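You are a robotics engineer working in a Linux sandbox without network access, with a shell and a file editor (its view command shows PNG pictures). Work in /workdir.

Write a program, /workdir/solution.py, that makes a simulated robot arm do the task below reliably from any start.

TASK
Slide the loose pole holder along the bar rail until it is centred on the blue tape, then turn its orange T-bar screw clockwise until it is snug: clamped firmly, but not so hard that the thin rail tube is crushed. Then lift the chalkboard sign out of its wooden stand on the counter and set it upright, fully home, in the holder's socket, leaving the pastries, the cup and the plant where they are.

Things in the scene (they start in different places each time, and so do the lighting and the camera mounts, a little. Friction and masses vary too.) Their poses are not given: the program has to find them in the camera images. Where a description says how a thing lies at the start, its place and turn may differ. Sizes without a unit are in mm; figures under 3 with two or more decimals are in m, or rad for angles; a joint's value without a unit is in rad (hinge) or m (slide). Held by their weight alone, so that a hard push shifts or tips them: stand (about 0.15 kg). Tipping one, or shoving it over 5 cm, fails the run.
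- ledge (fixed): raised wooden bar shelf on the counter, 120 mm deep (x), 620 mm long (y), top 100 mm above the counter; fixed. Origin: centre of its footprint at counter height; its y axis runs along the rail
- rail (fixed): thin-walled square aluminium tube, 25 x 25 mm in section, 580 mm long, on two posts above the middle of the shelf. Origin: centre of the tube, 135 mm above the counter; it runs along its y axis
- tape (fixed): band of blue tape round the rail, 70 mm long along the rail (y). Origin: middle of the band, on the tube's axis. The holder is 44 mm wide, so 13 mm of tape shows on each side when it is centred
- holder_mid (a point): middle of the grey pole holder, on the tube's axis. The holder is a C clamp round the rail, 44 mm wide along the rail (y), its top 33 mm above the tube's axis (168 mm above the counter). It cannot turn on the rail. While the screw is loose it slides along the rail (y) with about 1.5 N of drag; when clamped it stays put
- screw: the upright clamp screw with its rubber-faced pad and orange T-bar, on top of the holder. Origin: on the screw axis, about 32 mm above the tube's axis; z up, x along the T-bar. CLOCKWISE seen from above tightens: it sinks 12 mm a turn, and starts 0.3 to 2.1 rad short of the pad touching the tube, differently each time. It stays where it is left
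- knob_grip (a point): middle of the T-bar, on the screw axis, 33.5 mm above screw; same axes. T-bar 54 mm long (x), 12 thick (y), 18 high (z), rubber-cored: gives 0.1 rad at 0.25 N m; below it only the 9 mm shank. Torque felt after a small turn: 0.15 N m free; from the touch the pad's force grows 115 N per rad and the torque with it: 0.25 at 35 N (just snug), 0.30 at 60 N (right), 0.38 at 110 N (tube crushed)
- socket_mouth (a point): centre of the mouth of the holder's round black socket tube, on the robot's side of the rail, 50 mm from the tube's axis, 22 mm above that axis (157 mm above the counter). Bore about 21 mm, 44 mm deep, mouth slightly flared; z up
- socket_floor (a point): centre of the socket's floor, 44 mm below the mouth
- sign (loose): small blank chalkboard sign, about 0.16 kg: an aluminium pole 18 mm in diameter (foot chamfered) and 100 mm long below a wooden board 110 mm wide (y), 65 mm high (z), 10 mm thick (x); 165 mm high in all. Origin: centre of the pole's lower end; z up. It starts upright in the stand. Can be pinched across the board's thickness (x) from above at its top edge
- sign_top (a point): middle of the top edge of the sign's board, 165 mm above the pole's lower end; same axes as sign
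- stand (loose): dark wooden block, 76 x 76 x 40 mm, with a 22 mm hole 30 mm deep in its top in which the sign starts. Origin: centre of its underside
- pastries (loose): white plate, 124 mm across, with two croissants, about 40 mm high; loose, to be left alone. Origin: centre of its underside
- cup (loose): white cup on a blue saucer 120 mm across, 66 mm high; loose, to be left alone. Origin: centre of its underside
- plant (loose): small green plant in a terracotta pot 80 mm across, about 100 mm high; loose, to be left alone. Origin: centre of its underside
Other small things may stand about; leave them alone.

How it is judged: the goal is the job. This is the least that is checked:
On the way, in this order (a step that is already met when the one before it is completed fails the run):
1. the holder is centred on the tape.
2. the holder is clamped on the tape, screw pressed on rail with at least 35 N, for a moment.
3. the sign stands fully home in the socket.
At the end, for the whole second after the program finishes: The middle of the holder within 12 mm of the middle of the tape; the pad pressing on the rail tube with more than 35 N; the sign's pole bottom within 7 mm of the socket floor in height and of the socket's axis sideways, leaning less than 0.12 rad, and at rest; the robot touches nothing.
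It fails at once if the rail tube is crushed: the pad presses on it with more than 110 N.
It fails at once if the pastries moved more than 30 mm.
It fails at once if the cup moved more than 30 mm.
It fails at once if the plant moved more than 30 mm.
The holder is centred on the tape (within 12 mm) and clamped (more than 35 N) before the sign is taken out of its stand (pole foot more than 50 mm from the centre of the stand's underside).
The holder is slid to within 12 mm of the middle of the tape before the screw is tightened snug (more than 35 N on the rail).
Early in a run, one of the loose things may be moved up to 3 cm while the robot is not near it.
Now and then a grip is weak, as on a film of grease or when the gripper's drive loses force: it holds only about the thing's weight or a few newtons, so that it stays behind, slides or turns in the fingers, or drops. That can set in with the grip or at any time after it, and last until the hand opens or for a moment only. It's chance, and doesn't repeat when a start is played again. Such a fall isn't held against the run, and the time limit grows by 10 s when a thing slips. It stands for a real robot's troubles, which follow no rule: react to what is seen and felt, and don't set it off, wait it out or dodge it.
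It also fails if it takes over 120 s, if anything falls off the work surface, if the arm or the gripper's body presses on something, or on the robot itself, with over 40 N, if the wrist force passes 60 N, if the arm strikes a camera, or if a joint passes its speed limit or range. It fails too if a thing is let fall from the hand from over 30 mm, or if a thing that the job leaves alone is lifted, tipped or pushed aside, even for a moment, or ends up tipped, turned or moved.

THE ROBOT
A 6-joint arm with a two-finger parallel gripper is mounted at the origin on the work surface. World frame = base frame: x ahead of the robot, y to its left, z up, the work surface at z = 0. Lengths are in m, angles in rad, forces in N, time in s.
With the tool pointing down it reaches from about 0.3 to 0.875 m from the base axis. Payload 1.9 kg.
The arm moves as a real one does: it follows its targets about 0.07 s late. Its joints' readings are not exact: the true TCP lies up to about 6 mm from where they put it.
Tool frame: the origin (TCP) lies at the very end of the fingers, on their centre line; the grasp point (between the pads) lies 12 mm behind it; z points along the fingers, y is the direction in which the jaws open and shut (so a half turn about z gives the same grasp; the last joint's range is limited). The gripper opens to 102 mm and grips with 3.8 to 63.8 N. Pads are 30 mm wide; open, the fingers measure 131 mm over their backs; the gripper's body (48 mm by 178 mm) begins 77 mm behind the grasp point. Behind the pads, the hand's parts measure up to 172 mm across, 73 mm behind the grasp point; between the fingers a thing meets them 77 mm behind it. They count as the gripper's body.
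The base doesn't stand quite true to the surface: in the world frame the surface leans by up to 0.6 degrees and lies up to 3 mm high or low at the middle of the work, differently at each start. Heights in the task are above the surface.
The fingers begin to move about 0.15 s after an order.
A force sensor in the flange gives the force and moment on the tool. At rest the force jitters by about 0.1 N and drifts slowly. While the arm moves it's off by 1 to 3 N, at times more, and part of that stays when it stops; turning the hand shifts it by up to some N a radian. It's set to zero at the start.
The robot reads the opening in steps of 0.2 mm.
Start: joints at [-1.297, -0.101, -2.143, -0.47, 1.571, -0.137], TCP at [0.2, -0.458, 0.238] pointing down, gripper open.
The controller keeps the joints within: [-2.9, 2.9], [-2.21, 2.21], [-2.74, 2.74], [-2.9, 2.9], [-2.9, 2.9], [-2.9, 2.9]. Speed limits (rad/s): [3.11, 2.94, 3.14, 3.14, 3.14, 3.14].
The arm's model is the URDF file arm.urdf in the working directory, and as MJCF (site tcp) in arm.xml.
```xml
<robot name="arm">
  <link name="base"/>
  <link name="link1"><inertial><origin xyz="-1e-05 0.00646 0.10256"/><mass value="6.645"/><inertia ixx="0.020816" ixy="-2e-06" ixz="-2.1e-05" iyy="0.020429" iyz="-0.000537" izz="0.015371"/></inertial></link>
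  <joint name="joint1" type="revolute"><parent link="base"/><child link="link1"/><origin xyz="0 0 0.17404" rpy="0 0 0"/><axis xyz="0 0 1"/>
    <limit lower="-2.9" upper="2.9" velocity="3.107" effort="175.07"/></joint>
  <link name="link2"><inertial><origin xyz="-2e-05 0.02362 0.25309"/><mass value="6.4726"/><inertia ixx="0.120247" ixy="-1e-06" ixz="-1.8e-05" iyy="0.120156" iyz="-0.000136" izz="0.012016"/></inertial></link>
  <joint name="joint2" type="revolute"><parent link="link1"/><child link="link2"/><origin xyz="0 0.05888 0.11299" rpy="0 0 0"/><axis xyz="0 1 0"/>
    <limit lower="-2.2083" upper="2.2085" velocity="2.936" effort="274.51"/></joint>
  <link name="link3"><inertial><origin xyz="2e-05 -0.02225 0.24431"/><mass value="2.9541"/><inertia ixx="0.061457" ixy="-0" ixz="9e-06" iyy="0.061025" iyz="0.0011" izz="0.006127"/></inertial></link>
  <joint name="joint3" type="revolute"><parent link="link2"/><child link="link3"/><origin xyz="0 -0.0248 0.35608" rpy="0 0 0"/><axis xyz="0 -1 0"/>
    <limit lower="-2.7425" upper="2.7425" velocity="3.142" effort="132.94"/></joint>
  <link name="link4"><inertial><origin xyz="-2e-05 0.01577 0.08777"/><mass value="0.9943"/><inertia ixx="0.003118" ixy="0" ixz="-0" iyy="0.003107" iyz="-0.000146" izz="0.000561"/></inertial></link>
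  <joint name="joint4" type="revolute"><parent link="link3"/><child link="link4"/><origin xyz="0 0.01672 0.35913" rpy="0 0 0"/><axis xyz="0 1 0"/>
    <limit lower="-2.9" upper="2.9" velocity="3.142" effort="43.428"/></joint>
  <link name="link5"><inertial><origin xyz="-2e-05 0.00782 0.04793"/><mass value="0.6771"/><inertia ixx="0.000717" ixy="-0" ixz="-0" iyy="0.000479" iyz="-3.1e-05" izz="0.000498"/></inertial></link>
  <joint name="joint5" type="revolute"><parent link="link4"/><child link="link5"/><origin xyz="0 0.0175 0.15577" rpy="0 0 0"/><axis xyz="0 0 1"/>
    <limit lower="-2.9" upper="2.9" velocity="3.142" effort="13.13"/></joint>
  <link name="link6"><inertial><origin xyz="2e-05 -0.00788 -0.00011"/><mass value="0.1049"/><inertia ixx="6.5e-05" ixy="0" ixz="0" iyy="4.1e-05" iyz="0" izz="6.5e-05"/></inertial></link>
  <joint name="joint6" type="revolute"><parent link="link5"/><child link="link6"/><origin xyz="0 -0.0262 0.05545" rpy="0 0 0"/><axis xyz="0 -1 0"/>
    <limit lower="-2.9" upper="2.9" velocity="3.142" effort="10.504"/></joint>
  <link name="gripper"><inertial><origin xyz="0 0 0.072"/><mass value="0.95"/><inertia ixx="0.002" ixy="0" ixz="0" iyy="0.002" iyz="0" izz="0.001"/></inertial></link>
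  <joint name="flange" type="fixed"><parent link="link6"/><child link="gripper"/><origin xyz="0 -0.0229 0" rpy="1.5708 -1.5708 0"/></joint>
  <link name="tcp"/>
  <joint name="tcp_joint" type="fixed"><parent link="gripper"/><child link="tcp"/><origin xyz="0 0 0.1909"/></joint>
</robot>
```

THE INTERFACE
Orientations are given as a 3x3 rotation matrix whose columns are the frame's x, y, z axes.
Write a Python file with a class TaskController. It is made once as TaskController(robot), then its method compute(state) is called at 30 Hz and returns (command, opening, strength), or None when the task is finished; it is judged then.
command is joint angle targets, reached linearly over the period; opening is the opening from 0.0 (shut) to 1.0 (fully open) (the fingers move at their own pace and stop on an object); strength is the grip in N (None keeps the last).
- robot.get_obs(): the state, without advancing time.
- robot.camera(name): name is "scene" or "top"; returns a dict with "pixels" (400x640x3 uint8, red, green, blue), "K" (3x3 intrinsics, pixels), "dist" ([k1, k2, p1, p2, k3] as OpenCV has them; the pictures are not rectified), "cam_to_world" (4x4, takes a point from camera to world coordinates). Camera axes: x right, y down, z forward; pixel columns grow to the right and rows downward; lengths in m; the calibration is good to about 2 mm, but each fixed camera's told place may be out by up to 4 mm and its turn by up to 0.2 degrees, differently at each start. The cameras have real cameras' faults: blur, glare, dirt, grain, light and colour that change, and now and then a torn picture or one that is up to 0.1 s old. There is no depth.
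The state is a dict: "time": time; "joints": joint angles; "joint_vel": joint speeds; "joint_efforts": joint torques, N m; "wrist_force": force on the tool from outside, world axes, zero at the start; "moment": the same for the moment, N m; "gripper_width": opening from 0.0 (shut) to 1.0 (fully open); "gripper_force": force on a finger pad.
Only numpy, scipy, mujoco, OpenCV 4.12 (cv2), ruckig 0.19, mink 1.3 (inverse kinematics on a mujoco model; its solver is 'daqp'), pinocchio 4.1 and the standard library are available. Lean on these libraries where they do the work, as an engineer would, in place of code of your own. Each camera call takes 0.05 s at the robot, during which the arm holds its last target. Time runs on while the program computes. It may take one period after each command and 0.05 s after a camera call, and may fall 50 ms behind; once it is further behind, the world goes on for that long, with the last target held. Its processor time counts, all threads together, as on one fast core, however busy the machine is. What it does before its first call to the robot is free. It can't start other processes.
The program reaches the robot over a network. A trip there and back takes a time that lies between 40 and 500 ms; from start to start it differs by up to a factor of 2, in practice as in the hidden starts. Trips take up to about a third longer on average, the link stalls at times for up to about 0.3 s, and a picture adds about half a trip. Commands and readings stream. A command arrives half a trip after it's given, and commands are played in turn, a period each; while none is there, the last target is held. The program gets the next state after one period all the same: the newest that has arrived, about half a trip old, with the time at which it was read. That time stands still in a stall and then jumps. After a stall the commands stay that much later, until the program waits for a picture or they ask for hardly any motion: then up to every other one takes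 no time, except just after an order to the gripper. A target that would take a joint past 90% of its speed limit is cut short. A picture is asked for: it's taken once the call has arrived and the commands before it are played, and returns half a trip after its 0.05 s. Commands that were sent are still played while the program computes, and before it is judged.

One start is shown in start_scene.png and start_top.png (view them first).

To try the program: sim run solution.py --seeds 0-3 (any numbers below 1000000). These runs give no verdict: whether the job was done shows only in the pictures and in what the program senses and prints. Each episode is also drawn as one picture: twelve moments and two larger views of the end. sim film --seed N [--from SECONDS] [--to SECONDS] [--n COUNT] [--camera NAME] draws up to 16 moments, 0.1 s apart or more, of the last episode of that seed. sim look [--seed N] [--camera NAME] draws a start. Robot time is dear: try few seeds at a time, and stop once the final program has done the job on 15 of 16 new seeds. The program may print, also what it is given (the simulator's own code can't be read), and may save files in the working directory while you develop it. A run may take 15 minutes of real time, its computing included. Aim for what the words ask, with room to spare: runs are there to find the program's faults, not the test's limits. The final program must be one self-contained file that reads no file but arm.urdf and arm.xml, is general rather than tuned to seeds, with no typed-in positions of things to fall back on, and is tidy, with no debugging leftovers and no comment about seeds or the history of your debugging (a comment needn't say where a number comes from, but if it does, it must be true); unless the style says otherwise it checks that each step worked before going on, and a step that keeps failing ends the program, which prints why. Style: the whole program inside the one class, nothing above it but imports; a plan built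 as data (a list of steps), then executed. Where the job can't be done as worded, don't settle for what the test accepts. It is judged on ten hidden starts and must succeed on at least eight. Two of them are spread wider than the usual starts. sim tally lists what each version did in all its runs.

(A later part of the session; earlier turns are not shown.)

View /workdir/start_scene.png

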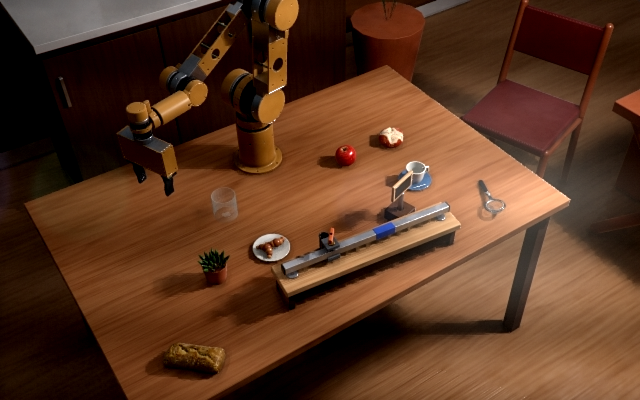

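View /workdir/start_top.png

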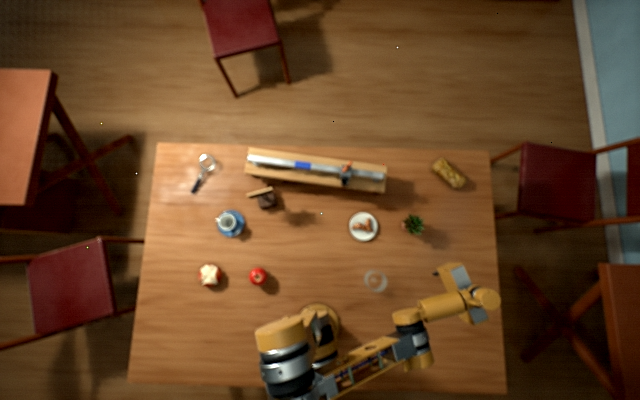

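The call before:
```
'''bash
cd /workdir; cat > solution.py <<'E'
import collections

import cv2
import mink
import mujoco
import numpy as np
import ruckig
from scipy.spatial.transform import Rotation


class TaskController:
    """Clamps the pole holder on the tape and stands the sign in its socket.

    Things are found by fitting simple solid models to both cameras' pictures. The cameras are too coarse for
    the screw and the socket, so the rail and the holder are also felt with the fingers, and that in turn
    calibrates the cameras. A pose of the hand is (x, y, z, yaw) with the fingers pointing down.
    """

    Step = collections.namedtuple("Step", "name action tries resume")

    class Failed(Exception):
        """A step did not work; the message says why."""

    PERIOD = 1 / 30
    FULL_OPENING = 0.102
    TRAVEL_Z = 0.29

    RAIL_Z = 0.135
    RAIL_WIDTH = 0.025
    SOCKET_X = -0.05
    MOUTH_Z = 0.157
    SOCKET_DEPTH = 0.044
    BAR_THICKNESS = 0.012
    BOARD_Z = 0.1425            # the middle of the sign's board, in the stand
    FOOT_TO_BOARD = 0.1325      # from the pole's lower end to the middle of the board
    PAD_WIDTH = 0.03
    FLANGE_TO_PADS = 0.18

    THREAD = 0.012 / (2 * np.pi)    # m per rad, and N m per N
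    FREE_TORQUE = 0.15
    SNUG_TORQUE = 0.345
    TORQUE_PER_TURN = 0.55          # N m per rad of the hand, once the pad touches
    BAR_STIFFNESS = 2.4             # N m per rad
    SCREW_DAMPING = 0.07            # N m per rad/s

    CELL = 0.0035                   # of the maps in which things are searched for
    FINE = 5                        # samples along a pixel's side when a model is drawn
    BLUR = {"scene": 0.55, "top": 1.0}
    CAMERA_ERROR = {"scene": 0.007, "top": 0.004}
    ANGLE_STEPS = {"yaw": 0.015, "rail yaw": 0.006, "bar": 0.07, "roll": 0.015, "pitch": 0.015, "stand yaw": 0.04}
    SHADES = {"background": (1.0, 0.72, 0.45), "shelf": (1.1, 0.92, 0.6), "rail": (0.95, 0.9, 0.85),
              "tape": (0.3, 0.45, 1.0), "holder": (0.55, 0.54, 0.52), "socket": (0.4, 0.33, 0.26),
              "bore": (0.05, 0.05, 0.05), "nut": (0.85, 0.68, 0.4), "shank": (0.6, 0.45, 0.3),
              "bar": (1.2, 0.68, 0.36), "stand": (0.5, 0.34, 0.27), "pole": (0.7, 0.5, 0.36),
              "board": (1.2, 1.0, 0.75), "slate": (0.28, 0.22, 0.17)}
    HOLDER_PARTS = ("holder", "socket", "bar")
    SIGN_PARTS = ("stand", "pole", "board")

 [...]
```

View /workdir/dev/z.png

```text
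/s00 {'scene': 2, 'top': 2} 1.6s 1.0s x=666.0 y=24.1 rail yaw=-130.6 holder=-146.7 bar=215.3 dx scene=-12.1 dy scene=7.6 [0.49 0.68][0.46 0.63] | x=539 y=-59 z=143 yaw=-283 roll=-13 pitch=-8 [0.57 0.7 ]
/s01 {'scene': 1, 'top': 1} 2.3s 1.0s x=658.7 y=239.0 rail yaw=123.1 holder=-154.3 bar=-457.2 dx scene=2.0 dy scene=-6.3 [0.66 0.72][0.17 0.52] | x=437 y=209 z=141 yaw=-321 roll=-3 pitch=47 [0.87 0.64]
/s02 {'scene': 1, 'top': 1} 2.1s 1.3s x=634.3 y=93.9 rail yaw=-117.3 holder=-155.2 bar=-3.5 dx scene=-0.8 dy scene=5.3 [0.33 0.83][0.52 0.52] | x=477 y=-60 z=147 yaw=337 roll=8 pitch=16 [0.79 0.72]
/s03 {'scene': 1, 'top': 1} 2.1s 1.5s x=693.0 y=108.1 rail yaw=15.5 holder=-207.4 bar=-541.2 dx scene=4.5 dy scene=-0.6 [0.35 0.73][0.48 0.51] | x=492 y=227 z=145 yaw=212 roll=-5 pitch=2 [0.63 0.66]
/s04 {'scene': 2, 'top': 1} 1.9s 1.1s x=622.3 y=40.9 rail yaw=-109.0 holder=-161.2 bar=-397.1 dx scene=-3.7 dy scene=4.1 [0.52 0.86][0.47 0.65] | x=425 y=140 z=148 yaw=225 roll=-7 pitch=20 [0.71 0.75]
/s05 {'scene': 1, 'top': 2} 1.5s 1.1s x=628.8 y=160.8 rail yaw=-39.6 holder=-123.7 bar=-144.4 dx scene=1.7 dy scene=-3.9 [0.74 0.34][0.42 0.47] | x=389 y=-258 z=146 yaw=169 roll=3 pitch=30 [0.82 0.67]
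/s06 {'scene': 1, 'top': 1} 2.1s 1.1s x=625.2 y=65.4 rail yaw=-19.6 holder=-248.0 bar=-795.7 dx scene=0.6 dy scene=-1.3 [0.29 0.7 ][0.54 0.59] | x=517 y=-245 z=143 yaw=14 roll=-13 pitch=18 [0.57 0.56]
/s07 {'scene': 1, 'top': 2} 1.5s 1.1s x=540.4 y=170.3 rail yaw=-57.7 holder=-228.4 bar=-170.7 dx scene=-1.8 dy scene=5.5 [0.34 0.7 ][0.37 0.56] | x=368 y=253 z=145 yaw=-12 roll=-4 pitch=18 [0.47 0.64]
/s08 {'scene': 1, 'top': 1} 1.6s 1.0s x=685.0 y=66.9 rail yaw=58.5 holder=-177.6 bar=-165.1 dx scene=10.0 dy scene=-1.1 [0.32 0.84][0.48 0.59] | x=480 y=210 z=141 yaw=-503 roll=-2 pitch=12 [0.61 0.68]
/s09 {'scene': 1, 'top': 2} 1.6s 1.5s x=564.9 y=50.5 rail yaw=68.6 holder=-142.5 bar=123.4 dx scene=3.2 dy scene=4.3 [0.63 0.24][0.42 0.17] | x=463 y=-77 z=150 yaw=-4 roll=-10 pitch=7 [0.77 0.46]
/s10 {'scene': 1, 'top': 2} 1.7s 1.5s x=619.2 y=-38.1 rail yaw=-101.3 holder=-134.5 bar=-133.7 dx scene=6.1 dy scene=4.6 [0.52 0.77][0.45 0.61] | x=478 y=283 z=148 yaw=798 roll=7 pitch=8 [-0.   0.6]
/s11 {'scene': 1, 'top': 1} 2.2s 1.1s x=513.6 y=50.6 rail yaw=-110.9 holder=-230.2 bar=-440.8 dx scene=3.6 dy scene=-3.1 [0.4  0.54][0.6  0.53] | x=369 y=227 z=150 yaw=-16 roll=-17 pitch=1 [0.72 0.05]
/s12 {'scene': 1, 'top': 1} 1.5s 1.1s x=681.2 y=182.3 rail yaw=-65.5 holder=-265.1 bar=-351.1 dx scene=8.1 dy scene=-5.0 [0.04 0.33][0.39 0.48] | x=395 y=-187 z=144 yaw=173 roll=-15 pitch=25 [0.73 0.7 ]
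/s13 {'scene': 1, 'top': 1} 1.7s 1.1s x=694.9 y=152.7 rail yaw=-57.3 holder=-238.7 bar=-887.3 dx scene=11.7 dy scene=-3.8 [-0.04  0.44][0.13 0.46] | x=399 y=-329 z=156 yaw=241 roll=-4 pitch=25 [0.66 0.69]
/s14 {'scene': 2, 'top': 2} 1.6s 1.1s x=670.5 y=23.1 rail yaw=83.9 holder=-148.8 bar=148.5 dx scene=2.6 dy scene=2.8 [0.64 0.41][0.43 0.44] | x=514 y=259 z=145 yaw=86 roll=2 pitch=17 [0.64 0.59]
/s15 {'scene': 1, 'top': 1} 2.0s 1.1s x=547.7 y=155.5 rail yaw=-104.7 holder=-145.4 bar=-828.0 dx scene=9.8 dy scene=-0.7 [0.38 0.35][0.25 0.41] | x=430 y=210 z=151 yaw=272 roll=5 pitch=6 [0.74 0.63]
```

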